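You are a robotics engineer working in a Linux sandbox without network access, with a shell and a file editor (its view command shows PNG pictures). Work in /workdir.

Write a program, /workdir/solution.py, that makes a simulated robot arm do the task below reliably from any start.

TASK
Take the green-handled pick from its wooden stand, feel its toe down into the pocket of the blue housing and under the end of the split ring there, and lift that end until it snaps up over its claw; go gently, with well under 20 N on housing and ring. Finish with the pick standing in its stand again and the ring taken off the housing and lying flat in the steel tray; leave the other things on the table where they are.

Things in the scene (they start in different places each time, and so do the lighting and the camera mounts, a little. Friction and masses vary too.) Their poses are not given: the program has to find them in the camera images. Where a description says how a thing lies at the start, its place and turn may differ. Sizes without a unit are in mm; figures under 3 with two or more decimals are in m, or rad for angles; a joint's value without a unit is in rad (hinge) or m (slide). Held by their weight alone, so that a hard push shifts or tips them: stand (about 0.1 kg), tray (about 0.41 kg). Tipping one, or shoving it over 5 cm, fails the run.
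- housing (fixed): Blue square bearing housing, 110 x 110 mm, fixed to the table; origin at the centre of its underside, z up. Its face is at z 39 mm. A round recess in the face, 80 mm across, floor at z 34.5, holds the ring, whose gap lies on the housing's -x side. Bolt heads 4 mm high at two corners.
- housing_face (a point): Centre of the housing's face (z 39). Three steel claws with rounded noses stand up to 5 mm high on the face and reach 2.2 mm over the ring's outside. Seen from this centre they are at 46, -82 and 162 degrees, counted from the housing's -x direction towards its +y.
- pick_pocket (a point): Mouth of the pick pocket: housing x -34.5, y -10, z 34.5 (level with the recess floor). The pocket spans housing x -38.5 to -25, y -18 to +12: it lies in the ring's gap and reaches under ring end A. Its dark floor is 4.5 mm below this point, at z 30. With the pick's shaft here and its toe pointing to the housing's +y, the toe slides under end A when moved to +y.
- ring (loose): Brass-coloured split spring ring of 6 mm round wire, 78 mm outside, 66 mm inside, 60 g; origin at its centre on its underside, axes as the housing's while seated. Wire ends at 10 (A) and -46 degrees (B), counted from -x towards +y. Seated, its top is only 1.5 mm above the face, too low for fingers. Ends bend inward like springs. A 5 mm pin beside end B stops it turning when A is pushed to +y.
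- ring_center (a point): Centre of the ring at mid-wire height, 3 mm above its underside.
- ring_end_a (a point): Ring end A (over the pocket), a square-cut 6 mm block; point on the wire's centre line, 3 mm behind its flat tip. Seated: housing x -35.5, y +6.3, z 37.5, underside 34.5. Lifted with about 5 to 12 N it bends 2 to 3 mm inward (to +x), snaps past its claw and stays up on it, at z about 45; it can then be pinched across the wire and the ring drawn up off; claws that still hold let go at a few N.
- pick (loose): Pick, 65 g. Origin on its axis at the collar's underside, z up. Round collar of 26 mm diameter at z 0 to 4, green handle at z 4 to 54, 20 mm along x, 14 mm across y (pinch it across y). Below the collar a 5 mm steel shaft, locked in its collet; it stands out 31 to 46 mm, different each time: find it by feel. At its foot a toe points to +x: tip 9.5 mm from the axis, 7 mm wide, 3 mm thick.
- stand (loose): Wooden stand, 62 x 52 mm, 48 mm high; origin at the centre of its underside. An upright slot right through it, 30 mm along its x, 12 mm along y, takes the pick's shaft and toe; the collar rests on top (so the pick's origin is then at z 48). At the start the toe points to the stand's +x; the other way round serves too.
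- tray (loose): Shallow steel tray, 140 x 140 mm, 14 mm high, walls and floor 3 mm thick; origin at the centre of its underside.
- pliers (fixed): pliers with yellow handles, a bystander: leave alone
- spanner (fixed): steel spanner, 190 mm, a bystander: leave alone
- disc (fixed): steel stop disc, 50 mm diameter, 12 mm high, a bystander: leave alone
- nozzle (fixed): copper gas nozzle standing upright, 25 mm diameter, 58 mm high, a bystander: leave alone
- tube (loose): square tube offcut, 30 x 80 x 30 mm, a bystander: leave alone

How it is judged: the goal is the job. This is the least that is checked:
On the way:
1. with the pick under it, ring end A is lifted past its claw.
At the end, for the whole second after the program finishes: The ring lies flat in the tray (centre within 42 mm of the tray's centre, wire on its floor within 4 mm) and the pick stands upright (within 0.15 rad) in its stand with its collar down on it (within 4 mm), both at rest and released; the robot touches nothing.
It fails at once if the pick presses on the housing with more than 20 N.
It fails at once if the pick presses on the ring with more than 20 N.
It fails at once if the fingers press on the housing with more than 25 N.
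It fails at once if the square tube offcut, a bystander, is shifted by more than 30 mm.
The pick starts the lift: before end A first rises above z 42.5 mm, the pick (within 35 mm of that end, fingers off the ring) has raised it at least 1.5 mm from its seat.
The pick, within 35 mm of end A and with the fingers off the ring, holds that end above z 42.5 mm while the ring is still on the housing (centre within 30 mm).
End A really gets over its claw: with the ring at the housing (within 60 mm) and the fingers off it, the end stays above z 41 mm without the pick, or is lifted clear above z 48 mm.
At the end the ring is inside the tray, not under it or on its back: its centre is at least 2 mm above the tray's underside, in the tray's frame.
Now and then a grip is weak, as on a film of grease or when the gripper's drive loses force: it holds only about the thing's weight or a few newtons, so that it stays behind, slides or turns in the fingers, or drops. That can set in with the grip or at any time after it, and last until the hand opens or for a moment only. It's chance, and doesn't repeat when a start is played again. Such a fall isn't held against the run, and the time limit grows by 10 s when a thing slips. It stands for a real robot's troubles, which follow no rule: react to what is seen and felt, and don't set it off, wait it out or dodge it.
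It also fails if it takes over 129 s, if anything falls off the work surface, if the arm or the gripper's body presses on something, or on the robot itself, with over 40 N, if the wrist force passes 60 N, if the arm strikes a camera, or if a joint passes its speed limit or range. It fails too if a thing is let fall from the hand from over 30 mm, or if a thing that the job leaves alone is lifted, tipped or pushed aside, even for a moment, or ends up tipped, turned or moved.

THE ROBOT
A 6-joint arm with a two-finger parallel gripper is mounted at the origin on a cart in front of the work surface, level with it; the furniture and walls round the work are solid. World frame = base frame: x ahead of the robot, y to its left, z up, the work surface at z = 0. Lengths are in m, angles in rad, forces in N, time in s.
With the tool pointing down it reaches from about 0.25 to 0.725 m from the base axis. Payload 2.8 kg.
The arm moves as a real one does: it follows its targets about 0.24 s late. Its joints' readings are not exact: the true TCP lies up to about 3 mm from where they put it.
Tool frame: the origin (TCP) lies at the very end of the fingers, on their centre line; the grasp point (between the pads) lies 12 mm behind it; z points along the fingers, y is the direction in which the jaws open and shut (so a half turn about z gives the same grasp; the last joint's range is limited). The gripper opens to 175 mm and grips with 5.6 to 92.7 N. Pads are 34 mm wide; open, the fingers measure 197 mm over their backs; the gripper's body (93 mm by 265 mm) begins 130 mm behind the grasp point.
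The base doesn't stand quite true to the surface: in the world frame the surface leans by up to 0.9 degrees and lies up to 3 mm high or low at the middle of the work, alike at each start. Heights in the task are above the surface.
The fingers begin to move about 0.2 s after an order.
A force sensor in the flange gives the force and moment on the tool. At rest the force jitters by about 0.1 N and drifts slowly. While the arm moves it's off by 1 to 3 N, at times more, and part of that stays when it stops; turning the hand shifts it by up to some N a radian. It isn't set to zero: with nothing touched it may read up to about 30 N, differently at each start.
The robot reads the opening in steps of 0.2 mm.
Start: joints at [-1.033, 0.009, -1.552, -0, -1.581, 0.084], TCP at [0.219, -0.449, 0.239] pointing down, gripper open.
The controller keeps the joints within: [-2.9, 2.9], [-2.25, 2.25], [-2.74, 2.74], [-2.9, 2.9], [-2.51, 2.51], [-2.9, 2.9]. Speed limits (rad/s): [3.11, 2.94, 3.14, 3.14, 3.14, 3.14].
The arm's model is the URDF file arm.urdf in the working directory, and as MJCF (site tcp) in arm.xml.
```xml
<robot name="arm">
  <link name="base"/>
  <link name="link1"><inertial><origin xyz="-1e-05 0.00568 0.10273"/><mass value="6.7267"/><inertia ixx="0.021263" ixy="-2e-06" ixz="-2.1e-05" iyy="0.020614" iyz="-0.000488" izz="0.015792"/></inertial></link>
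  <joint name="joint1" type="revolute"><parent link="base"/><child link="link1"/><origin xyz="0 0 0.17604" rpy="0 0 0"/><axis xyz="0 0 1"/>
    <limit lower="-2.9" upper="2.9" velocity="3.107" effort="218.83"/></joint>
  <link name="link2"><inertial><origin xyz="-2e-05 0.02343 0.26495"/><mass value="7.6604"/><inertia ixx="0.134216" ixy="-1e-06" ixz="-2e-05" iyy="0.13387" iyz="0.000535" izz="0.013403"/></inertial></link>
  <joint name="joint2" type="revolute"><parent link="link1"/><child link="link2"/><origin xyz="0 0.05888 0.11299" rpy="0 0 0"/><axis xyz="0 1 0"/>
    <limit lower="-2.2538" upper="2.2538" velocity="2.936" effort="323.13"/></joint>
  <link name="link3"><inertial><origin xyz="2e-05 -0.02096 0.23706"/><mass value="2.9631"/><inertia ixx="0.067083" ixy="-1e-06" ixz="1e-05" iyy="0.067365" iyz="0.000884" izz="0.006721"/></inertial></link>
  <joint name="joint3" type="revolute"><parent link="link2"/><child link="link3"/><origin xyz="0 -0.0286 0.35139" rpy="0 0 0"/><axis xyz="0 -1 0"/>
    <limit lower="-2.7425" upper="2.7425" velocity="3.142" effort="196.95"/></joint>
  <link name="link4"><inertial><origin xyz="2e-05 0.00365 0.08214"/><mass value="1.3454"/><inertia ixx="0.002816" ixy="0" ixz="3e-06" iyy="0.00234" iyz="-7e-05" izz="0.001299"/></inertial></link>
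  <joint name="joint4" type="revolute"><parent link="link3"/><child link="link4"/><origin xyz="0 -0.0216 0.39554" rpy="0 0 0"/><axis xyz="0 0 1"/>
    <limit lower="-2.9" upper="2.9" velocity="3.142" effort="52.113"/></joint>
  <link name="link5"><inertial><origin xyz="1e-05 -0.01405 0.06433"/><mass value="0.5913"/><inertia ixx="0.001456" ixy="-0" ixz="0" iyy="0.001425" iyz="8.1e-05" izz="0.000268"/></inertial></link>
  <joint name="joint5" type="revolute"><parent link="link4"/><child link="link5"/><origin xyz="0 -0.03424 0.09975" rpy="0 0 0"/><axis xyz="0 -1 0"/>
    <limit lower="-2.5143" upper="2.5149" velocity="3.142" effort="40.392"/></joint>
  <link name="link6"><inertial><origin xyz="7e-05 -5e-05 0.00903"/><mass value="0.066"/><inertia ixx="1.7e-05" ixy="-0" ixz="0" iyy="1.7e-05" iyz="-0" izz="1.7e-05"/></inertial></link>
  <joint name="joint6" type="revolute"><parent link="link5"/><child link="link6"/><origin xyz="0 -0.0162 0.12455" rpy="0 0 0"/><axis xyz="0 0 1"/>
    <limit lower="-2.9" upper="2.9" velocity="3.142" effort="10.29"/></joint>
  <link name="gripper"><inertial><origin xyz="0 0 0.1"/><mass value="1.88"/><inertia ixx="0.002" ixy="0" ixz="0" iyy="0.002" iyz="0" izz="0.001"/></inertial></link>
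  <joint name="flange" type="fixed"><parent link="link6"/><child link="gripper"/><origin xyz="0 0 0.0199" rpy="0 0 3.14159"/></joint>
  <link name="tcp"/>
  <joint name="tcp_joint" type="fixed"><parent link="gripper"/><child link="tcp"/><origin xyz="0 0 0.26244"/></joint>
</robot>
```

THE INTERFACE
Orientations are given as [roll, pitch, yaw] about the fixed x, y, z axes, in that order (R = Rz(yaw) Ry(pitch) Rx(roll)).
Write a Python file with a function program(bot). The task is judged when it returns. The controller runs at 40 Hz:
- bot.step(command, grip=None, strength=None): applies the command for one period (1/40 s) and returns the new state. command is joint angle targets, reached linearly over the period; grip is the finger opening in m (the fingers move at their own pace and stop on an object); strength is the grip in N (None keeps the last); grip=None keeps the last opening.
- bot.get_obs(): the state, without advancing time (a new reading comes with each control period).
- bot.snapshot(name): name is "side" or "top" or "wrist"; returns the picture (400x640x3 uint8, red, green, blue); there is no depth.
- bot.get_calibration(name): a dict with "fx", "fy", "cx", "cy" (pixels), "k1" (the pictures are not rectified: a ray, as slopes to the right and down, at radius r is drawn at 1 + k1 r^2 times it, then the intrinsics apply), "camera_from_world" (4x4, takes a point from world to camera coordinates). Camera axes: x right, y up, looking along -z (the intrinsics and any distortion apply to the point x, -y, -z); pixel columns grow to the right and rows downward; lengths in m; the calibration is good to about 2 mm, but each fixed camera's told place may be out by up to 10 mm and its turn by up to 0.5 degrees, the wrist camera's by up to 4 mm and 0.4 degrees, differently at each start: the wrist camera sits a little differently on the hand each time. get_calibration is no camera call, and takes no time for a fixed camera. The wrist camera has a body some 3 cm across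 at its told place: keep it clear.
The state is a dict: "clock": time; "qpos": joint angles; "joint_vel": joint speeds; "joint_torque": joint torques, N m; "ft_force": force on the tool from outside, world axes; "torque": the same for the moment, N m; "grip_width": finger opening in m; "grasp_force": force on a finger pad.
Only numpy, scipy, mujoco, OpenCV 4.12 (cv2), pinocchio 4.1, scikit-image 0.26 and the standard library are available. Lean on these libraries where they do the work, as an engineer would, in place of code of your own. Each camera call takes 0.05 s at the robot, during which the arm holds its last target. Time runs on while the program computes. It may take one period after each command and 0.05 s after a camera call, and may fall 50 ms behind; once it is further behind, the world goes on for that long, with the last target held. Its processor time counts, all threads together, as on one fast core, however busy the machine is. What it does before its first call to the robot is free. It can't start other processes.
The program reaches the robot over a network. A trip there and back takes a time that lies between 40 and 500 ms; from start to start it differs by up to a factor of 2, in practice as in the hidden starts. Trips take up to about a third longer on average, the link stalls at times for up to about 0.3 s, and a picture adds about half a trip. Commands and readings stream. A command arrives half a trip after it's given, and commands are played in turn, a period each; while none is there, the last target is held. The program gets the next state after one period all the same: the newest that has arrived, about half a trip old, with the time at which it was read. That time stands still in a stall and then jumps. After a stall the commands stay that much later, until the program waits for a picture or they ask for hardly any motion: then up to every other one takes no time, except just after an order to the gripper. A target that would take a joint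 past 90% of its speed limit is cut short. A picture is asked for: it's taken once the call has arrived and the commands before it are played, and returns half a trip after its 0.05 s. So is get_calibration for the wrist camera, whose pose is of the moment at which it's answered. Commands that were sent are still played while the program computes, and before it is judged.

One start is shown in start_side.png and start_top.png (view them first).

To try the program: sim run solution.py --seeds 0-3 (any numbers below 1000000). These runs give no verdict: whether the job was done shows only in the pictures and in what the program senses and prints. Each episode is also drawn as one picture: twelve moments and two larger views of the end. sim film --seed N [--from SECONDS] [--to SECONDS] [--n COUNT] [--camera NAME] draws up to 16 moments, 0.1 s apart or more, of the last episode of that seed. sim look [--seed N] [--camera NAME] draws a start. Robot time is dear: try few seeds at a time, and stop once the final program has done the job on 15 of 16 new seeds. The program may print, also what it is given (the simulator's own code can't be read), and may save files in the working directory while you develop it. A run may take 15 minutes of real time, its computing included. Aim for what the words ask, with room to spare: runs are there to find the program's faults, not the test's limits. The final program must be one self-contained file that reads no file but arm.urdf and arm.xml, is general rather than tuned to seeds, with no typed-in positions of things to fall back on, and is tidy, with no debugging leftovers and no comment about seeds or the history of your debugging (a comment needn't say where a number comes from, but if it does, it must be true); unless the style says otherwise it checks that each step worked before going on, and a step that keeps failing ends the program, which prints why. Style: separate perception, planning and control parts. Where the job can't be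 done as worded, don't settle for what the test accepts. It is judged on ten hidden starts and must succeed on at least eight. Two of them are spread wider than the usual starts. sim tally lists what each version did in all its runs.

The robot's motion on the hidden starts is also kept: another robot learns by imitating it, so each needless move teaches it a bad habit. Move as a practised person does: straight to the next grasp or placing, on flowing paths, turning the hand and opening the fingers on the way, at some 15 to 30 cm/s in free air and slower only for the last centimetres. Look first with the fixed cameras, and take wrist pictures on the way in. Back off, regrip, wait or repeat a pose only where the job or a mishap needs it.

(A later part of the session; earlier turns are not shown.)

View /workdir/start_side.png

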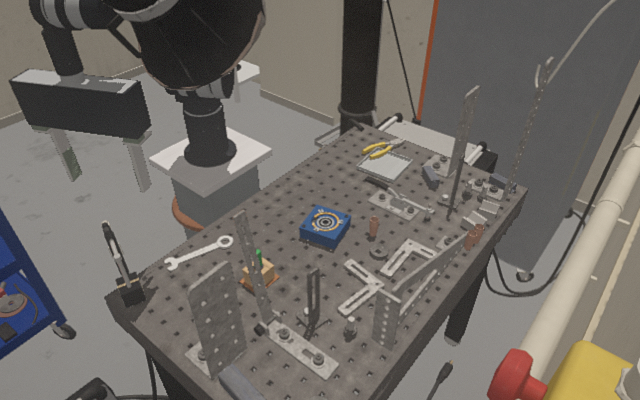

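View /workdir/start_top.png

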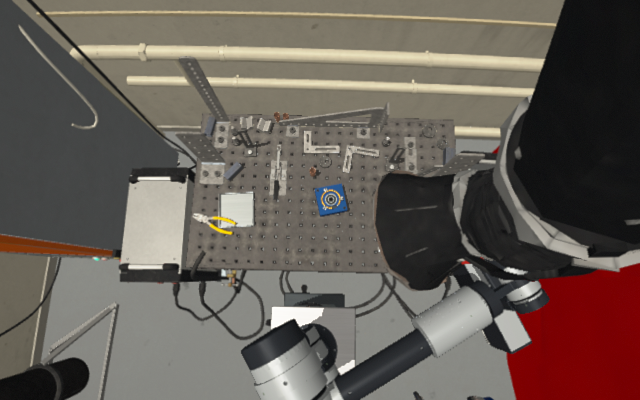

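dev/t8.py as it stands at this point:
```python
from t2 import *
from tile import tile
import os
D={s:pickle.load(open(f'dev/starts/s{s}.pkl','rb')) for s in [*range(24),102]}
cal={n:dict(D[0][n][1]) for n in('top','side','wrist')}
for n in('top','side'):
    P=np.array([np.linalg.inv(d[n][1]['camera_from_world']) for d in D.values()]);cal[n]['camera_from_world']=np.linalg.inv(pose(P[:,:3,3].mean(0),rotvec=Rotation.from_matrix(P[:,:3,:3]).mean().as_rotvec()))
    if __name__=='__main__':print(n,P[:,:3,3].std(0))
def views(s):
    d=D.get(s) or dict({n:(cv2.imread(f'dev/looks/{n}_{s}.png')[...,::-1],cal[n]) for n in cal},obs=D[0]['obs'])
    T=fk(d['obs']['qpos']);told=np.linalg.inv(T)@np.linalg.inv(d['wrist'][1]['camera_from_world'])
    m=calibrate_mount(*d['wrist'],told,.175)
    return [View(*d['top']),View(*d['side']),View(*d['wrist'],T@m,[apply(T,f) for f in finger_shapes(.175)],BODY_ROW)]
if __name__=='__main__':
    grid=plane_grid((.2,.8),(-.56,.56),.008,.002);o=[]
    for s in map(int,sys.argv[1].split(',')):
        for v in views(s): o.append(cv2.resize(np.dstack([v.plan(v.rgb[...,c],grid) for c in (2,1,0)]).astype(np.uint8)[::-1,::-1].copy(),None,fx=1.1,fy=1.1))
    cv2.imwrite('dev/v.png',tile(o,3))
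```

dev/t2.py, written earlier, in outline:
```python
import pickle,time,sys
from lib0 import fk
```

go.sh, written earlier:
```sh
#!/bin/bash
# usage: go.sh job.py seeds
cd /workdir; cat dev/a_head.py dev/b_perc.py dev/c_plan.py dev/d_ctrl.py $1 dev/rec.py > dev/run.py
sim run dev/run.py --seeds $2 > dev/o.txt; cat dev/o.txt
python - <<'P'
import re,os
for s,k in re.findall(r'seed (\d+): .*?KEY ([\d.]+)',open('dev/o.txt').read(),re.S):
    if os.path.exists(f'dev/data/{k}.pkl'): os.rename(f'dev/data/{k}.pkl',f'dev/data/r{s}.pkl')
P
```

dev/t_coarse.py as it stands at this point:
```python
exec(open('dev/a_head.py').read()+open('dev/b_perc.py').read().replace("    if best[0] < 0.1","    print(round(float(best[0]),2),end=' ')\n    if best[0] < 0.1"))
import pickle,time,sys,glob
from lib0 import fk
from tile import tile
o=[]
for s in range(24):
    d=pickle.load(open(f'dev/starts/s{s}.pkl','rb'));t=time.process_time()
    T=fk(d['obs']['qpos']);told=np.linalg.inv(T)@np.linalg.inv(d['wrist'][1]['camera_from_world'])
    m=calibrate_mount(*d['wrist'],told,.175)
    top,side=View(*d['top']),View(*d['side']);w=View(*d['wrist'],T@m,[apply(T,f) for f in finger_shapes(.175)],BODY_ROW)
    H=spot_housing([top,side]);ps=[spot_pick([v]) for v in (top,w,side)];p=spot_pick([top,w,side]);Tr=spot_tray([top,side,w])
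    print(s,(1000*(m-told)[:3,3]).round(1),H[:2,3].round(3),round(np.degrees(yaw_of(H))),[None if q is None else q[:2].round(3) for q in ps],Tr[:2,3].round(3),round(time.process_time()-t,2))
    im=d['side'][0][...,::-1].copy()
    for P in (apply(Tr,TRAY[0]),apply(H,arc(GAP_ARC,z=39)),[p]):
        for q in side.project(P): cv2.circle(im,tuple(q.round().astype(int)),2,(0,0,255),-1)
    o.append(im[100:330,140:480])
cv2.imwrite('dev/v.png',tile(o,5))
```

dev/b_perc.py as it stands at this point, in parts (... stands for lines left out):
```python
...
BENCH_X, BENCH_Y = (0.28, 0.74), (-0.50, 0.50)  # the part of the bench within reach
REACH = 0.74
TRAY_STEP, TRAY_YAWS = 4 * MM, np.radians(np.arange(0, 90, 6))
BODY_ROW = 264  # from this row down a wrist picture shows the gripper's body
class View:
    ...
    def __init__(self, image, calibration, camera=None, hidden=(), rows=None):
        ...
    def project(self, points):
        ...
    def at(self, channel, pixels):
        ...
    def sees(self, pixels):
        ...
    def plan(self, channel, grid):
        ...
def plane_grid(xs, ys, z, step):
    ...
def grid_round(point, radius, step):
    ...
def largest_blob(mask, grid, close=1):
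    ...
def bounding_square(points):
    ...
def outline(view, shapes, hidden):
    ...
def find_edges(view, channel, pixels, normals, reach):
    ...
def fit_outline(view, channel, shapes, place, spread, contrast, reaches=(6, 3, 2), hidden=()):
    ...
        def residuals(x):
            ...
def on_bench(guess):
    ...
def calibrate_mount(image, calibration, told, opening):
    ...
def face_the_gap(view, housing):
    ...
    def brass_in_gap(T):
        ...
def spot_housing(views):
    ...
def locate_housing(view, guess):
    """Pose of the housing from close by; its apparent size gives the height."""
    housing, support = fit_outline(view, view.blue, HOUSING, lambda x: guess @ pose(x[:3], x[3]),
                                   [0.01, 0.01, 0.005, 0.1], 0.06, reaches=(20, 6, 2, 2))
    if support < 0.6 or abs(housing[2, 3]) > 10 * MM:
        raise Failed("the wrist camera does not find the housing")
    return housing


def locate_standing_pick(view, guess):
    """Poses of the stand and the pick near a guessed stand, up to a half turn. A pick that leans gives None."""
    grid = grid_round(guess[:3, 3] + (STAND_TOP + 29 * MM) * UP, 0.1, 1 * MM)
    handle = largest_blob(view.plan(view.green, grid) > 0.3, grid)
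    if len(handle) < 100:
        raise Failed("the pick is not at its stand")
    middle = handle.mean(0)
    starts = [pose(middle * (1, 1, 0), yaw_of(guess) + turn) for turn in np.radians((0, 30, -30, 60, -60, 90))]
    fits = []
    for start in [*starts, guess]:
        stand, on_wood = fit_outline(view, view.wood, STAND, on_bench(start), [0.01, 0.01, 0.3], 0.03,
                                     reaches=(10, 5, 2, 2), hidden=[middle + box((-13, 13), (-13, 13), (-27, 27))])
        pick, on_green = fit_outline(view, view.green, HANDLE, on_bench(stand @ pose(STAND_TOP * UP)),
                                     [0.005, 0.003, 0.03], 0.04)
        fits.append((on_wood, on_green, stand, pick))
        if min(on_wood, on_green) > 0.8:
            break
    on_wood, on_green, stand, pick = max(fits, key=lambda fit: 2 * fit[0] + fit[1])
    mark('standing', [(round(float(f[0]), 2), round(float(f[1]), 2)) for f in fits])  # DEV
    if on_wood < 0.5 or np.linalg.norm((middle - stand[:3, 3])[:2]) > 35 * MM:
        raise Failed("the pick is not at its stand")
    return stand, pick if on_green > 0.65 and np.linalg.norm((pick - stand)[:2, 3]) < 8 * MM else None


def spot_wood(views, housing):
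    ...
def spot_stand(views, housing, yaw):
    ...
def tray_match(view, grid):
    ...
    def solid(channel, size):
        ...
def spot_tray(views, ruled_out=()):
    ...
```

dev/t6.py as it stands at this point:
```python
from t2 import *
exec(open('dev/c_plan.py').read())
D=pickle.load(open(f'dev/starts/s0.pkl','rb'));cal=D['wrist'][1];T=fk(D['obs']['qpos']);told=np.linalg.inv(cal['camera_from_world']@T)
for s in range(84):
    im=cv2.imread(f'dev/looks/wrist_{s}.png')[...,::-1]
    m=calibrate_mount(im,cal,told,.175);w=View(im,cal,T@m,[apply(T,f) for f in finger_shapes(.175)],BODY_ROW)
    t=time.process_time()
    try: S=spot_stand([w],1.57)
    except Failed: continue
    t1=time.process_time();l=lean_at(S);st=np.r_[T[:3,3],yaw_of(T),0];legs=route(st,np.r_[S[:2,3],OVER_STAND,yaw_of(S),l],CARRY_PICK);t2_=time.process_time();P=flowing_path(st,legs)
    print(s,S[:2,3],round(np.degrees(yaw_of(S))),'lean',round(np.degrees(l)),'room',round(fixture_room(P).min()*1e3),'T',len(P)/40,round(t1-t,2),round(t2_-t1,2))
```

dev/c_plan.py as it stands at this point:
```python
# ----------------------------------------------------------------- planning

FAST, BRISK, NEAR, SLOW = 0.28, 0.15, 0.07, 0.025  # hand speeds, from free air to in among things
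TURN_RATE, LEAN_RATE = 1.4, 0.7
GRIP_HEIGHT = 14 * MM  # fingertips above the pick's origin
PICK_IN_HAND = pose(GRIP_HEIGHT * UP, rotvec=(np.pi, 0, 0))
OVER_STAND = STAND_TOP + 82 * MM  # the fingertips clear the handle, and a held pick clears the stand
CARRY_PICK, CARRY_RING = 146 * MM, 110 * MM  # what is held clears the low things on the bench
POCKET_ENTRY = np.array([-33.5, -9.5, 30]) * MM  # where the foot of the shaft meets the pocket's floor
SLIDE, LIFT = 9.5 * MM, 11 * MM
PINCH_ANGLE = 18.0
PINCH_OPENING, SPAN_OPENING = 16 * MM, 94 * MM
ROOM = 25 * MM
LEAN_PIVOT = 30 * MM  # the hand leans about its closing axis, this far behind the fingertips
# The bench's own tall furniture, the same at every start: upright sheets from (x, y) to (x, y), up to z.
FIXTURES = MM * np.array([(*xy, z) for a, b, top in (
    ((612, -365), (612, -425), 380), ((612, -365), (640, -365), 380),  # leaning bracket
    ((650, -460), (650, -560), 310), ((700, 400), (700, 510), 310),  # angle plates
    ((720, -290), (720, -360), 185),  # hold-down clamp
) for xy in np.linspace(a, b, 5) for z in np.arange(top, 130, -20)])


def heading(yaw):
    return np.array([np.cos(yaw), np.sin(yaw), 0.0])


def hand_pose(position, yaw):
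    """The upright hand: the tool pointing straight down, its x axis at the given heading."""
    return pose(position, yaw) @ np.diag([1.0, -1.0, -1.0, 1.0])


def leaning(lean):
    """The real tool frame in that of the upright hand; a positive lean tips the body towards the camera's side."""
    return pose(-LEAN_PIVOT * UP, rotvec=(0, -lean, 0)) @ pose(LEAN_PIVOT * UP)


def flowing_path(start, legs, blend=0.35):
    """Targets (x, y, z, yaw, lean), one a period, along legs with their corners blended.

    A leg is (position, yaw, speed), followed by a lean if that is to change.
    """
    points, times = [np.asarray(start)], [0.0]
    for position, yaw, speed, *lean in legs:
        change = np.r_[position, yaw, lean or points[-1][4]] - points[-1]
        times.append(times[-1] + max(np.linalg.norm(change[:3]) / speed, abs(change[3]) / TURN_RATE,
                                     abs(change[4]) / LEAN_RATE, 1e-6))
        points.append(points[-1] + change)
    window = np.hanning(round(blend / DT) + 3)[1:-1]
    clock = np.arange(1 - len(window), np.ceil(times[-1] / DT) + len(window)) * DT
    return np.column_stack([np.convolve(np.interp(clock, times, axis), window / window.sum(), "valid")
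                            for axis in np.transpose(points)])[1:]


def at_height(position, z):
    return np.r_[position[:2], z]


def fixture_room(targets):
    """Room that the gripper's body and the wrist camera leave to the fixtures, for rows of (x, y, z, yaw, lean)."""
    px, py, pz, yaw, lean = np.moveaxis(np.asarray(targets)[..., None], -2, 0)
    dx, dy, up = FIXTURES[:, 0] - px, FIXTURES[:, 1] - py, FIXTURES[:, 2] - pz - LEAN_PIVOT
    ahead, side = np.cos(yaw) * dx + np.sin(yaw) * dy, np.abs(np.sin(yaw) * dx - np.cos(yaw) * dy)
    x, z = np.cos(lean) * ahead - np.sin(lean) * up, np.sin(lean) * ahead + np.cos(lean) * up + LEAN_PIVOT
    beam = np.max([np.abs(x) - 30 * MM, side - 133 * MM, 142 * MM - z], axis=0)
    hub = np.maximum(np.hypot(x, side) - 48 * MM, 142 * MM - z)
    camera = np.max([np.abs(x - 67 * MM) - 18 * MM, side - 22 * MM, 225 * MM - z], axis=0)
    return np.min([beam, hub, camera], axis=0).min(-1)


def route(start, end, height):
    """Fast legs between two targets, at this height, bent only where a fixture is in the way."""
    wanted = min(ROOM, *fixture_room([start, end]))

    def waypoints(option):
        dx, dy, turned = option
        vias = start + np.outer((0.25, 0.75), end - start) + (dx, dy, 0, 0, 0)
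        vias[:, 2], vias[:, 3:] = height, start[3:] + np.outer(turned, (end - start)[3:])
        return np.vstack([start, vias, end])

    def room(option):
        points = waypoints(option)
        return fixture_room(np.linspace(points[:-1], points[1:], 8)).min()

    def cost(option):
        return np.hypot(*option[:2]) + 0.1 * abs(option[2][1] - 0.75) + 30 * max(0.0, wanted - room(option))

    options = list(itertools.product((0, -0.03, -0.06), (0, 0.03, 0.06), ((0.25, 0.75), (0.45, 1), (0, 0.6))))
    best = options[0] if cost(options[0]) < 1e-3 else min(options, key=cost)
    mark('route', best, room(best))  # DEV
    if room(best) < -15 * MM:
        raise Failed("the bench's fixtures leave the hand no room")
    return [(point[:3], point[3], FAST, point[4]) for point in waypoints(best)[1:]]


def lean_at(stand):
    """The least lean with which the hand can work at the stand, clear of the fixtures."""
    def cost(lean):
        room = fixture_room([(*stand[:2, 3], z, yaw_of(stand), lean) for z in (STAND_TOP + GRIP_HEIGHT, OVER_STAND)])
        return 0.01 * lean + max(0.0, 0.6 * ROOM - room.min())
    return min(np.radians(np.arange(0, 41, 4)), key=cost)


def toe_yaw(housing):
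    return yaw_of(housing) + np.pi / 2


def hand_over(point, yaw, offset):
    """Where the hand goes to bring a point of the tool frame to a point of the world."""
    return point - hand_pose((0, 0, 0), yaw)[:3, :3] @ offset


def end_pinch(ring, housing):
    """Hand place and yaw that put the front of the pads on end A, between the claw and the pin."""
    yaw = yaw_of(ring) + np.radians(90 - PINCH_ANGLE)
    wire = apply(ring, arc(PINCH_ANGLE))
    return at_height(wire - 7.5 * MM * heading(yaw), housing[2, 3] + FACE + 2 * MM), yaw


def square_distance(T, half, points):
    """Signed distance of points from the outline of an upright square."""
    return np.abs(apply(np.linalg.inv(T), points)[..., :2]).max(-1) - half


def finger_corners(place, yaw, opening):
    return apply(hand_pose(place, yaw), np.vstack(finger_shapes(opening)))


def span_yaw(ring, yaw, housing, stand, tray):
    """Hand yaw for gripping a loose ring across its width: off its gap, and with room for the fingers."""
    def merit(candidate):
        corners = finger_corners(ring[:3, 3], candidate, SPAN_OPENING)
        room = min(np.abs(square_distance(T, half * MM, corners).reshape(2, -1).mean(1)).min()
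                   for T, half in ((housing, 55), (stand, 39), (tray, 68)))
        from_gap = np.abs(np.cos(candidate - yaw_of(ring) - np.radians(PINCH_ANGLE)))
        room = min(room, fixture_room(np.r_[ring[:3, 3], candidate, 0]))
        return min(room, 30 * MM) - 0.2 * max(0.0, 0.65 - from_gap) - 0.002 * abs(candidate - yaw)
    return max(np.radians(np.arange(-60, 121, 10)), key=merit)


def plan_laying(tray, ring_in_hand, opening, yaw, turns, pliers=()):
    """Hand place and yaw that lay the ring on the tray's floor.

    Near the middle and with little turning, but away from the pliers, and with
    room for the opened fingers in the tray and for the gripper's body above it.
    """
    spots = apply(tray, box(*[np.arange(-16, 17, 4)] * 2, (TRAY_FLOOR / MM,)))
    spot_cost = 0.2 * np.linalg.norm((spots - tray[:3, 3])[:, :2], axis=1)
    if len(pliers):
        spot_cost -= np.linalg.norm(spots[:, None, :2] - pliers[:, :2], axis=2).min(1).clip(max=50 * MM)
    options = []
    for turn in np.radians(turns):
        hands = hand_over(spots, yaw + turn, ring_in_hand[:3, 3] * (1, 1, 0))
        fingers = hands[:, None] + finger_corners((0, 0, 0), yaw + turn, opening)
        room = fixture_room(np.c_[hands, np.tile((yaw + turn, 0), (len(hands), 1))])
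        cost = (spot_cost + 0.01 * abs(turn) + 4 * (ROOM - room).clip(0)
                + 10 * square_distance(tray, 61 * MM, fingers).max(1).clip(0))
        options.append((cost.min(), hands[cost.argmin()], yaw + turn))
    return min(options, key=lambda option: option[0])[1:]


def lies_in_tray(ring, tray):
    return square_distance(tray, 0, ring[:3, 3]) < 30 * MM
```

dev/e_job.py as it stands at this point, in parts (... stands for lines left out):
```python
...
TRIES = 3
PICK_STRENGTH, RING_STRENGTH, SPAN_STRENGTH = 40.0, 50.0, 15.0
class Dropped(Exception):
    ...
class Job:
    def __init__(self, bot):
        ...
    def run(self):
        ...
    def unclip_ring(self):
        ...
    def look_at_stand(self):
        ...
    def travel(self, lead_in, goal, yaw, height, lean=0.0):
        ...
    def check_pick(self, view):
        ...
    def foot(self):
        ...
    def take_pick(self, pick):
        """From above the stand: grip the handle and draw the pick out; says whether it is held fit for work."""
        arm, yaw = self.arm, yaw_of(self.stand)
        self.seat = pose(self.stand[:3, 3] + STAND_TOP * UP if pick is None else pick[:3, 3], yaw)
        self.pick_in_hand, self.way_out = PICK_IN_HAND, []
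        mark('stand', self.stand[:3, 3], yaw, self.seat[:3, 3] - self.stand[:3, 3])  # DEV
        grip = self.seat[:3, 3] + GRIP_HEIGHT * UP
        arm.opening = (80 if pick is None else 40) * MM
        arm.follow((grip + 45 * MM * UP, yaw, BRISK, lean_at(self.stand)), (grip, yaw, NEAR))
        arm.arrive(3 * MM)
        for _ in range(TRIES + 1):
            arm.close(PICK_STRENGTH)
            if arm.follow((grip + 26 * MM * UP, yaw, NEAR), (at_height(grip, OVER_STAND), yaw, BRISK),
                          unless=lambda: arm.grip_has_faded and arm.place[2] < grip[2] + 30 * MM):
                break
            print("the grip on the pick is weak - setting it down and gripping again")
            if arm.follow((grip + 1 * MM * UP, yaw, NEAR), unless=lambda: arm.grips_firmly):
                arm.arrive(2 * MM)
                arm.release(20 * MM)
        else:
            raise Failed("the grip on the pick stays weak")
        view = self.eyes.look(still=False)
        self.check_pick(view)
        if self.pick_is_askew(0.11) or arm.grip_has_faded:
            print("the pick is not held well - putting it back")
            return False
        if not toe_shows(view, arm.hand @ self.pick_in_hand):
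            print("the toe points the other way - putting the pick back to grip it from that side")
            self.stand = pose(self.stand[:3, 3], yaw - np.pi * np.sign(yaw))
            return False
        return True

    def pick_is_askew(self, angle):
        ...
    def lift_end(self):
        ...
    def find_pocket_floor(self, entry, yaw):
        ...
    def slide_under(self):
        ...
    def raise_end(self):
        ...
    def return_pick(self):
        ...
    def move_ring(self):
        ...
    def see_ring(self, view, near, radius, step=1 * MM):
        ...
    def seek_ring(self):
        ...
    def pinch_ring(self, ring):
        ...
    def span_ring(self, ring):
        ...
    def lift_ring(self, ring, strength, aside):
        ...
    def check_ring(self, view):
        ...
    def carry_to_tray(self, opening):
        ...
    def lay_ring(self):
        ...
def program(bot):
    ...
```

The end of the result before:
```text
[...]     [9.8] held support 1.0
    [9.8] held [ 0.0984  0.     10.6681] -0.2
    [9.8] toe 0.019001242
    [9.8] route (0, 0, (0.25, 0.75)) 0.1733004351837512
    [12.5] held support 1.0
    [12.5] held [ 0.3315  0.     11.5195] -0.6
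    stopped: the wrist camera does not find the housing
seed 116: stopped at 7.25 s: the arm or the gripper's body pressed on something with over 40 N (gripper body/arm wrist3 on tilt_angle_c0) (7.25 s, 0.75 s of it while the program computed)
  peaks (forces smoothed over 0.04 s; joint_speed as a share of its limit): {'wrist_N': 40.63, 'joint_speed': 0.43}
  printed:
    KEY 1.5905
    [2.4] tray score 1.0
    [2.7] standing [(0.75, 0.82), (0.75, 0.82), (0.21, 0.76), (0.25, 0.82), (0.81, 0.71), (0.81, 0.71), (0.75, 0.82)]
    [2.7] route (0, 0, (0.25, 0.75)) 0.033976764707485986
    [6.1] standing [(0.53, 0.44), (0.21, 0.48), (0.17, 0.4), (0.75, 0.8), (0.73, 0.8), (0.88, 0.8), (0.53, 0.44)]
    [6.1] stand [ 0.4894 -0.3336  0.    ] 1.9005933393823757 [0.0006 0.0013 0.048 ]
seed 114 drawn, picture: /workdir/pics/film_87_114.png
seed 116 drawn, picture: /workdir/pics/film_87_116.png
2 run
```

```bash
cd /workdir; cat > dev/t16.py <<'E'
from t8 import *
import t2
def first(n):
    log,pics,cal,marks=pickle.load(open(f'dev/data/r{n}.pkl','rb'))
    return [View(p[1],cal[p[0]]) for p in pics[:2]],log
def draw(v,sets,c0,r=90):
    im=cv2.resize(v.rgb.astype(np.uint8)[:,:,::-1].copy(),None,fx=4,fy=4,interpolation=cv2.INTER_CUBIC)
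    for P,c in sets:
        for px in v.project(P): cv2.circle(im,tuple((px*4+1.5).astype(int)),3,c,-1)
    c=(v.project(c0)*4).astype(int);im=cv2.copyMakeBorder(im,400,400,400,400,0);c+=400;return im[c[1]-300:c[1]+300,c[0]-300:c[0]+300]
if __name__=='__main__':
    o=[]
    F,_=first(114);V=load('r114');H=spot_housing(F);v=V[3]
    h,s=fit_outline(v, v.blue, HOUSING, lambda x: H @ pose(x[:3], x[3]),[0.01, 0.01, 0.005, 0.1], 0.06, reaches=(20, 6, 2, 2));print(H[:3,3],h[:3,3],s,yaw_of(H),yaw_of(h))
    o.append(draw(v,[(apply(H,HOUSING[0]),(0,255,0)),(apply(h,HOUSING[0]),(0,0,255))],h[:3,3]))
    for n in (114,):
        pic=pickle.load(open(f'dev/data/r{n}.pkl','rb'))[1][2];cal_=pickle.load(open(f'dev/data/r{n}.pkl','rb'))[2]['wrist']
        T=fk(pic[2]['qpos']);told=np.linalg.inv(T)@np.linalg.inv(cal_['camera_from_world']);m=calibrate_mount(pic[1],cal_,told,.175);print('mount',(m-told)[:3,3]*1e3,Rotation.from_matrix(m[:3,:3]@told[:3,:3].T).as_rotvec(degrees=True))
    o.append(draw(V[0],[(apply(V[0].hand,np.vstack(pad_shapes(.175))),(0,0,255))],apply(V[0].hand,(0,.09,-.04))))
    o.append(draw(V[0],[(apply(V[0].hand,np.vstack(pad_shapes(.175))),(0,0,255))],apply(V[0].hand,(0,-.09,-.04))))
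    F,log=first(116);V=load('r116');H=spot_housing(F);S=spot_stand([V[0],*F],H,yaw_of(H)+np.pi/2);print(S[:3,3],np.degrees([yaw_of(H),yaw_of(S),yaw_of(V[1].hand)]),V[1].hand[:3,3])
    S2,P=locate_standing_pick(V[1],S);print(np.degrees(yaw_of(S2)))
    for v in V[:2]:o.append(draw(v,[(apply(S,np.vstack(STAND)),(0,255,0)),(apply(S2,np.vstack(STAND)),(0,0,255))],S[:3,3]))
    for q,g,st,ob in log[-60::4]:
        T=fk(ob['qpos']);print(round(ob['clock'],2),T[:3,3],np.degrees(yaw_of(T)).round(),ob['ft_force'].round(1),np.degrees(yaw_of(fk(q))).round())
    cv2.imwrite('dev/v.png',tile(o,3))
E
python dev/t16.py
```

View /workdir/dev/v.png

```text
[ 0.4918 -0.1118  0.    ] [ 0.5031 -0.1168 -0.0427] 0.3511450381679389 0.16285059018943063 0.15639580302436945
mount [-0.1456 -0.2255  0.835 ] [ 0.0139 -0.0289  0.1908]
[ 0.4973 -0.339   0.    ] [ 1.7805 19.1864 19.1843] [ 0.4973 -0.339   0.13  ]
108.89607332867436
4.67 [ 0.4778 -0.3456  0.1323] 14.0 [-0.3  5.5 -4.1] 19.0
4.79 [ 0.4884 -0.3407  0.1297] 17.0 [-0.1  5.8 -5. ] 19.0
4.88 [ 0.4921 -0.3395  0.1295] 18.0 [ 0.1  5.5 -4.6] 19.0
4.97 [ 0.4946 -0.3394  0.13  ] 19.0 [-0.7  5.6 -4.6] 19.0
5.06 [ 0.4957 -0.3394  0.1303] 19.0 [-0.7  6.  -4.9] 19.0
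6.1 [ 0.4973 -0.339   0.13  ] 19.0 [-1.1  5.7 -4.6] 19.0
6.19 [ 0.4973 -0.339   0.13  ] 19.0 [-1.1  5.5 -4.7] 20.0
6.26 [ 0.4973 -0.339   0.13  ] 19.0 [-1.1  5.4 -4.8] 24.0
6.36 [ 0.4973 -0.339   0.13  ] 19.0 [-1.1  5.3 -4.4] 31.0
6.44 [ 0.4973 -0.339   0.13  ] 19.0 [-1.   5.5 -4.4] 39.0
6.59 [ 0.4973 -0.339   0.13  ] 19.0 [-1.4  5.4 -4.5] 47.0
6.68 [ 0.4974 -0.339   0.13  ] 20.0 [-0.7  5.7 -4.5] 55.0
6.78 [ 0.4978 -0.3392  0.13  ] 21.0 [-0.8  5.6 -4.3] 63.0
6.87 [ 0.4983 -0.3395  0.1298] 25.0 [-1.4  5.3 -3.6] 71.0
6.99 [ 0.4978 -0.3389  0.1274] 32.0 [-1.9  6.1 -3.8] 79.0
```

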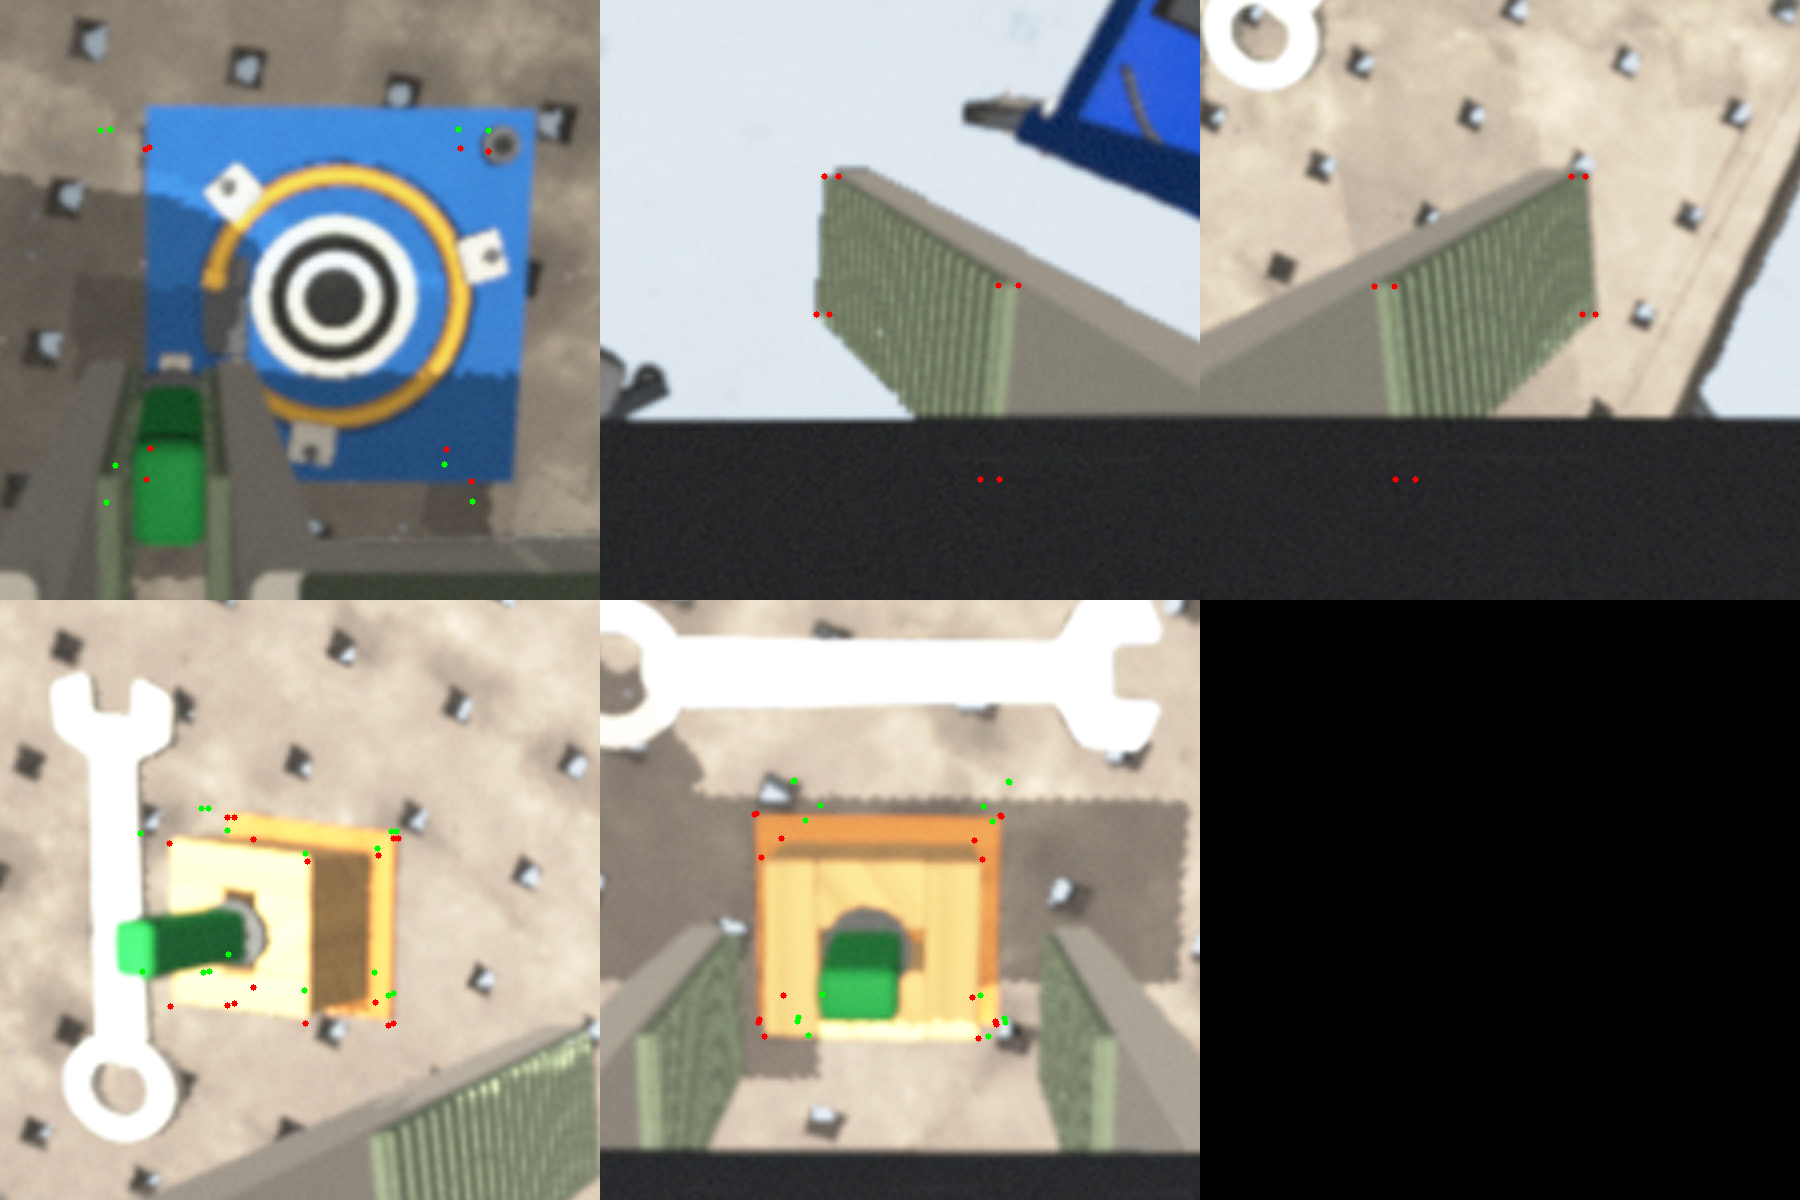

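```bash
cd /workdir; python - <<'E'
def sub(f,a,b):
    s=open(f).read(); assert s.count(a)==1,(f,a); open(f,'w').write(s.replace(a,b))
sub('dev/b_perc.py','''    housing, support = fit_outline(view, view.blue, HOUSING, lambda x: guess @ pose(x[:3], x[3]),
                                   [0.01, 0.01, 0.005, 0.1], 0.06, reaches=(20, 6, 2, 2))
    if support''','''    block = cv2.morphologyEx(view.blue.clip(0, 0.6), cv2.MORPH_CLOSE, np.ones((15, 15), np.uint8))  # without the ring
    near, _ = fit_outline(view, block, HOUSING, on_bench(guess), [0.02, 0.02, 0.1], 0.06, reaches=(30, 15, 6))
    housing, support = fit_outline(view, view.blue, HOUSING, lambda x: near @ pose(x[:3], x[3]),
                                   [0.01, 0.01, 0.005, 0.1], 0.06, reaches=(5, 3, 2, 2))
    mark('housing support', round(support, 2))  # DEV
    if support''')
E
cat > dev/t17.py <<'E'
from t16 import *
M=[];t2.mark=lambda *a:M.append(a);rng=np.random.default_rng(1)
for n in [4,5,6,7,8,10,11,12,13,17,18,22,33,40,73,200,114]:
    V=load(f'r{n}');F,_=first(n);H=spot_housing(F)
    c=[v for v in V if np.linalg.norm(v.hand[:2,3]-H[:2,3])<.08]
    for v in [c[0]]+[u for u in c if .07<u.hand[2,3]<.085 and u.t>c[0].t+20][:1]:
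        try: h=locate_housing(v,H)
        except Failed: print(n,'FAIL',M[-1]);continue
        s=M[-1][1];old,_=fit_outline(v, v.blue, HOUSING, lambda x: h @ pose(x[:3], x[3]),[0.01, 0.01, 0.005, 0.1], 0.06, reaches=(20, 6, 2, 2));E=[]
        for k in range(8):
            a=k*np.pi/4+.3
            try: E.append(round(np.linalg.norm((locate_housing(v,h@pose((.022*np.cos(a),.022*np.sin(a),-h[2,3]),rng.uniform(-.07,.07)))-h)[:3,3])*1e3,1))
            except Failed:E.append(None)
        print(n,round(v.hand[2,3],3),s,((h-H)[:3,3]*1e3).round(1),((old-h)[:3,3]*1e3).round(2),*E)
E
python dev/t17.py
cat > dev/t18.py <<'E'
from t16 import *
def both(v,S):
    out=[]
    for turn in (0,np.pi/2):
        st,w=fit_outline(v,v.wood,STAND,on_bench(S@pose(yaw=turn)),[.01,.01,.3],.03,reaches=(10,5,2,2),hidden=[S[:3,3]+.077*UP+box((-13,13),(-13,13),(-27,27))])
        p,g=fit_outline(v,v.green,HANDLE,on_bench(st@pose(STAND_TOP*UP)),[.005,.003,.03],.04)
        out+=[w,g]
    return np.round(out,2)
for n in [1,3,4,5,6,7,8,9,10,11,12,13,17,18,22,33,40,73,200,114,116]:
    V=load(f'r{n}');S,P=locate_standing_pick(V[1],pose(V[1].hand[:3,3]*(1,1,0),1.57))
    print(n,round(np.degrees(yaw_of(S))),both(V[1],S),both(V[0],S) if S[1,3]<-.26 else '')
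E
python dev/t18.py
```

```text
4 0.131 0.95 [ 8.5 -2.7  0.1] [-0.  0.  0.] 0.0 0.0 0.0 0.0 0.0 0.0 0.0 0.0
4 0.076 1.0 [ 8.5 -2.7  0.9] [-0.  0.  0.] 0.0 0.0 0.0 0.0 0.0 0.0 0.0 0.0
5 0.13 0.95 [-0.3 -0.5  0.6] [-0.  0.  0.] 0.0 0.0 0.0 0.0 0.0 0.0 0.0 0.0
5 0.077 1.0 [ 0.  -0.6  0.6] [-0.  0.  0.] 0.0 0.0 0.0 0.0 0.0 0.0 0.0 0.0
6 0.13 0.95 [-2.2  2.4 -0. ] [ 0. -0. -0.] 0.0 0.0 0.0 0.0 0.0 0.0 0.0 0.0
6 0.076 1.0 [-2.1  2.3  0.1] [-0.  0.  0.] 0.0 0.0 0.0 0.0 0.0 0.0 0.0 0.0
7 0.131 0.94 [-4.2 -1.   1.2] [-0.    0.    0.01] 0.0 0.0 0.0 0.0 0.0 0.0 0.0 0.0
7 0.077 0.94 [-4.1 -1.1  1. ] [-0.  0.  0.] 0.0 0.0 0.0 0.0 0.0 0.0 0.0 0.0
8 0.131 0.95 [-1.8  3.8 -0.1] [ 0. -0. -0.] 0.0 0.0 0.0 0.0 0.0 0.0 0.0 0.0
8 0.076 0.99 [-1.6  3.5 -0.7] [ 0. -0. -0.] 0.0 0.0 0.0 0.0 0.0 0.0 0.0 0.0
10 0.13 0.93 [-1.4 -4.1  1.2] [-0.    0.    0.01] 0.0 0.0 0.0 0.0 0.0 0.0 0.0 0.0
10 0.077 0.98 [-1.1 -4.3  1.3] [-0.  0.  0.] 0.0 0.0 0.0 0.0 0.0 0.0 0.0 0.0
11 0.13 0.95 [11.7  0.4  2.4] [-0.    0.    0.01] 0.0 0.0 0.0 0.0 0.0 0.0 0.0 0.0
11 0.078 1.0 [11.9  0.2  1.9] [-0.  0.  0.] 0.0 0.0 0.0 0.0 0.0 0.0 0.0 0.0
12 0.13 0.95 [-2.5 -8.6  0. ] [-0. -0.  0.] 0.0 0.0 0.0 0.0 0.0 0.0 0.0 0.0
12 0.076 1.0 [-2.5 -8.4  0.5] [-0.  0.  0.] 0.0 0.0 0.0 0.0 0.0 0.0 0.0 0.0
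13 0.13 0.95 [-12.5  -6.    1.4] [-0.    0.    0.01] 0.0 0.0 0.0 0.0 0.0 0.0 0.0 0.0
13 0.077 1.0 [-12.1  -6.    1.8] [-0.  0.  0.] 0.0 0.0 0.0 0.0 0.0 0.0 0.0 0.0
17 0.13 0.95 [ 9.6 -6.5  0.5] [-0.  0.  0.] 0.0 0.0 0.0 0.0 0.0 0.0 0.0 0.0
17 0.076 0.99 [ 9.7 -6.7 -0.1] [ 0. -0. -0.] 0.0 0.0 0.0 0.0 0.0 0.0 0.0 0.0
18 0.13 0.95 [-3.5 -8.2  0.6] [-0.  0.  0.] 0.0 0.0 0.0 0.0 0.0 0.0 0.0 0.0
18 0.077 0.99 [-3.4 -8.2  0.6] [-0.  0.  0.] 0.0 0.0 0.0 0.0 0.0 0.0 0.0 0.0
22 0.13 0.95 [ 1.   3.1 -0.2] [ 0. -0. -0.] 0.0 0.0 0.0 0.0 0.0 0.0 0.0 0.0
22 0.076 1.0 [ 1.   3.  -0.4] [ 0. -0. -0.] 0.0 0.0 0.0 0.0 0.0 0.0 0.0 0.0
33 0.131 0.93 [-2.3 -2.   1.1] [-0.    0.    0.01] 0.0 0.0 0.0 0.0 0.0 0.0 0.0 0.0
33 0.082 1.0 [-2.2 -1.1  1.2] [-0.  0.  0.] 0.0 0.0 0.0 0.0 0.0 0.0 0.0 0.0
40 0.132 0.98 [12.3  8.7 -0.8] [ 0. -0. -0.] 0.0 0.0 0.0 0.0 0.0 0.0 0.0 0.0
40 0.08 1.0 [12.4  9.7  0.4] [-0.  0.  0.] 0.0 0.0 0.0 0.0 0.0 0.0 0.0 0.0
73 0.137 0.99 [ 0.4  4.  -0.4] [ 0. -0. -0.] 0.0 0.0 0.0 0.0 0.0 0.0 0.0 0.0
73 0.081 0.99 [0.1 5.7 0.8] [-0.  0.  0.] 0.0 0.0 0.0 0.0 0.0 0.0 0.0 0.0
200 0.13 0.95 [3.7 7.  0.3] [-0.  0.  0.] 0.0 0.0 0.0 0.0 0.0 0.0 0.0 0.0
200 0.081 1.0 [3.8 7.  0.2] [-0.  0.  0.] 0.0 0.0 0.0 0.0 0.0 0.0 0.0 0.0
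114 0.13 0.93 [11.   8.6  0.2] [-0.  0.  0.] 0.0 0.0 0.0 0.0 0.0 0.0 0.0 0.0
1 91 [0.88 0.81 0.72 0.41] 
3 92 [0.97 0.97 0.73 0.43] 
4 89 [1.   1.   0.78 0.43] 
5 94 [0.93 0.97 0.65 0.41] 
6 110 [0.96 0.97 0.61 0.38] [0.91 0.87 0.7  0.74]
7 80 [1.   0.83 0.75 0.48] 
8 79 [0.99 0.87 0.73 0.43] [0.78 0.95 0.54 0.74]
9 71 [1.   0.84 0.76 0.47] [0.92 0.88 0.92 0.53]
10 83 [0.82 0.87 0.64 0.4 ] 
11 90 [0.83 1.   0.82 0.45] 
12 83 [1.   0.91 0.74 0.43] 
13 84 [0.97 1.   0.61 0.48] 
17 94 [1.   1.   0.66 0.45] 
18 84 [0.99 1.   0.74 0.45] [0.99 1.   0.45 0.89]
22 70 [1.   1.   0.87 0.43] 
33 88 [1.   1.   0.68 0.42] [0.94 0.91 0.41 0.78]
40 73 [0.99 1.   0.69 0.43] [0.99 0.95 0.38 0.76]
73 70 [0.96 1.   0.65 0.46] [0.92 1.   0.34 0.72]
200 79 [1.   1.   0.88 0.45] 
114 69 [1.   0.86 0.87 0.32] 
116 109 [0.89 0.8  0.51 0.44] [0.76 0.82 0.81 0.71]
```

```bash
cd /workdir; python - <<'E'
def sub(f,a,b):
    s=open(f).read(); assert s.count(a)==1,(f,a); open(f,'w').write(s.replace(a,b))
sub('dev/b_perc.py','''    on_wood, on_green, stand, pick = max(fits, key=lambda fit: 2 * fit[0] + fit[1])
''','''    # The stand is nearly square: of two fits that are about as good, take the one turned less from the guess.
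    on_wood, on_green, stand, pick = max(fits, key=lambda fit: 2 * fit[0] + fit[1]
                                         + 0.15 * abs(fit[2][:3, 0] @ guess[:3, 0]))
''')
sub('dev/c_plan.py','''def lean_at(stand):''','''def detour(start, end):
    """Legs to put before a short move that would bring the hand too near a fixture; mostly there are none."""
    if fixture_room(np.linspace(start, end, 12)).min() > min(ROOM, *fixture_room([start, end])) - 3 * MM:
        return []
    return route(start, np.r_[end[:2], start[2], end[3:]], start[2])


def lean_at(stand):''')
sub('dev/e_job.py','''        arm.follow((grip + 45 * MM * UP, yaw, BRISK, lean_at(self.stand)), (grip, yaw, NEAR))
''','''        above, lean = grip + 45 * MM * UP, lean_at(self.stand)
        arm.follow(*detour(arm.target, np.r_[above, yaw, lean]), (above, yaw, BRISK, lean), (grip, yaw, NEAR))
''')
E
cat > dev/t19.py <<'E'
from t16 import *
import t2
G=vars(t2);exec(open('dev/c_plan.py').read(),G);globals().update({k:G[k] for k in ('detour','lean_at','fixture_room','flowing_path','route','OVER_STAND','CARRY_PICK')})
F,log=first(116);V=load('r116');H=spot_housing(F);S=spot_stand([V[0],*F],H,yaw_of(H)+np.pi/2);print(np.degrees(yaw_of(S)),np.degrees(yaw_of(locate_standing_pick(V[1],pose(V[1].hand[:3,3]*(1,1,0),.335))[0])))
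for xy in ((.489,-.334),(.545,-.368),(.61,-.29),(.56,-.25),(.48,-.31),(.5,-.38)):
  r=[]
  for y0,y1 in ((19,109),(90,70),(90,112),(70,112),(112,70),(160,70)):
    a,b=pose((*xy,0),np.radians(y0)),pose((*xy,0),np.radians(y1));st=np.r_[xy,.13,yaw_of(a),lean_at(a)];en=np.r_[xy,.107,yaw_of(b),lean_at(b)]
    try:
        d=detour(st,en);P=flowing_path(st,[*d,(en[:3],en[3],.15,en[4]),(np.r_[xy,.062],en[3],.07)]);r.append((len(d),round(fixture_room(P).min()*1e3)))
    except Failed: r.append('no')
  print(xy,r)
# first-view turn against the stored looks
for s in [*range(84),*range(200,260)]:
    top,side,w=views(s);H=spot_housing([top,side]);S=spot_stand([w,top,side],H,yaw_of(H)+np.pi/2);y=np.degrees(yaw_of(S))
    if not 62<y<118: print(s,y,S[:2,3])
E
python dev/t19.py; dev/go.sh dev/e_job.py 114,116
```

```text
108.93539345120935 108.89607464266703
(0.489, -0.334) [(3, 29), (0, 15), (0, 16), (0, 19), (0, 16), (0, 16)]
(0.545, -0.368) [(3, -3), (0, 10), (0, 18), (0, 13), (0, 10), (0, 10)]
(0.61, -0.29) [(0, 7), (0, 19), (0, 19), (0, 19), (0, 19), (0, 19)]
(0.56, -0.25) [(0, 11), (0, 31), (0, 64), (0, 51), (0, 31), (0, 31)]
(0.48, -0.31) [(3, 24), (0, 17), (0, 25), (0, 22), (0, 17), (0, 17)]
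(0.5, -0.38) [(3, 20), (0, -7), (3, 18), (0, -4), (0, -7), (0, -7)]
seed 114: ran (57.73 s, 0.56 s of it while the program computed)
  peaks (forces smoothed over 0.04 s; joint_speed as a share of its limit): {'wrist_N': 10.74, 'joint_speed': 0.36}
  printed:
    KEY 1.5750
    [1.8] tray score 1.22
    [1.8] route (0, 0, (0.25, 0.75)) 0.16938137945625228
    [6.1] standing [(0.71, 0.89), (0.87, 0.32), (1.0, 0.86)]
    [6.1] stand [0.494  0.1717 0.    ] 1.2033105456357416 [-0.0016 -0.0021  0.048 ]
    [10.0] held support 1.0
    [10.0] held [ 0.0076  0.     10.4986] -0.0
    [10.0] toe 0.010984872
    [10.0] route (0, 0, (0.25, 0.75)) 0.1733004351837512
    [12.6] held support 1.0
    [12.6] held [ 0.3486  0.     11.5185] -0.6
    [12.6] housing support 0.93
    [12.6] housing [ 0.5028 -0.1033  0.    ] 0.1524398883068873 0.00275
    [22.9] floor; shaft 32.479698592837
    [27.4] slid 9.008708056049812 0.002430537308598102
    [32.0] lifted False 0.005
    [32.0] held support 1.0
    [32.0] held [ 0.0356  0.     12.489 ] -0.1
    [32.0] route (0, 0, (0.25, 0.75)) 0.1762174365800947
    [35.5] held support 1.0
    [35.5] held [-0.0289  0.     10.5388] 0.0
    [38.2] seated True 3.5559903571843603
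    [38.8] route (0, 0, (0.25, 0.75)) 0.14747064963876144
    [41.8] housing support 1.0
    [41.8] ring [-0.6124  2.3087 43.    ] 4.2 0.31155682 0.005
    [47.2] held ring 0.004805 0.013054877261241497
    [47.3] route (0, 0, (0.25, 0.75)) 0.047000000000000014
    [49.5] tray support [0.89] 1
    [49.5] held ring 0.004805 0.013054877261241497
    [49.5] tray [ 0.5849 -0.2476  0.    ] [ 0.5524 -0.2512  0.003 ] 1.4835298641951804 0.03738470805216476
    [53.6] let go at 2.4705044208266282
    [56.2] see False [ 0.5889 -0.2447  0.006 ] 0.30491698
    [56.2] see True [ 0.5844 -0.2432  0.043 ] 0.11142139
    done: the ring lies in the tray and the pick is in its stand
seed 116: ran (58.05 s, 0.92 s of it while the program computed)
  peaks (forces smoothed over 0.04 s; joint_speed as a share of its limit): {'wrist_N': 9.92, 'joint_speed': 0.4}
  printed:
    KEY 1.5905
    [2.4] tray score 1.0
    [2.7] standing [(0.75, 0.82), (0.75, 0.82), (0.21, 0.76), (0.25, 0.82), (0.81, 0.71), (0.81, 0.71), (0.75, 0.82)]
    [2.7] route (0, 0, (0.45, 1)) 0.03338195926464191
    [7.0] standing [(0.93, 0.9)]
    [7.0] stand [ 0.4888 -0.3339  0.    ] 1.8980954938002177 [-0.0002  0.0017  0.048 ]
    [11.0] held support 1.0
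    [11.0] held [-0.3416 -0.     12.5055] 0.6
    [11.0] toe 0.0712412
    [11.0] route (0, 0, (0.25, 0.75)) 0.04076908188226806
    [13.8] held support 1.0
    [13.8] held [-0.2889 -0.     12.5107] 0.5
    [13.8] housing support 0.86
    [13.8] housing [ 0.4736 -0.0614 -0.0006] 0.02698470065418096 0.0032500000000000003
    [17.4] floor; shaft 48.17565462515312
    [22.7] slid 9.015517776550093 -0.0051327804506534624
    [28.3] lifted False 0.005
    [28.3] held support 1.0
    [28.3] held [-0.4861 -0.     13.3948] 0.8
    [28.3] route (0, 0, (0.25, 0.75)) 0.04192618158059869
    [31.9] held support 1.0
    [31.9] held [-0.3699  0.     12.4958] 0.6
    [36.0] seated True 1.5545447925565807
    [36.7] route (0, 0, (0.25, 0.75)) 0.0413979734270683
    [40.0] housing support 1.0
    [40.0] ring [-0.8173  1.9057 43.    ] 3.5 0.3170483 0.005
    [45.9] held ring 0.004805 0.007418958957041155
    [45.9] route (0, 0, (0.25, 0.75)) 0.19762214611348683
    [48.8] tray support [0.74] 1
    [48.8] held ring 0.004805 0.007418958957041155
    [48.8] tray [ 0.3996  0.1861 -0.0002] [0.3628 0.187  0.0028] 1.3439035240356347 0.25202750676829044
    [53.4] let go at 2.491592129138537
    [56.4] see False [0.3993 0.1875 0.0058] 0.31456307
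    [56.4] see True [0.3963 0.189  0.0428] 0.10378046
    done: the ring lies in the tray and the pick is in its stand
seed 114 drawn, picture: /workdir/pics/film_89_114.png
seed 116 drawn, picture: /workdir/pics/film_89_116.png
2 run
```

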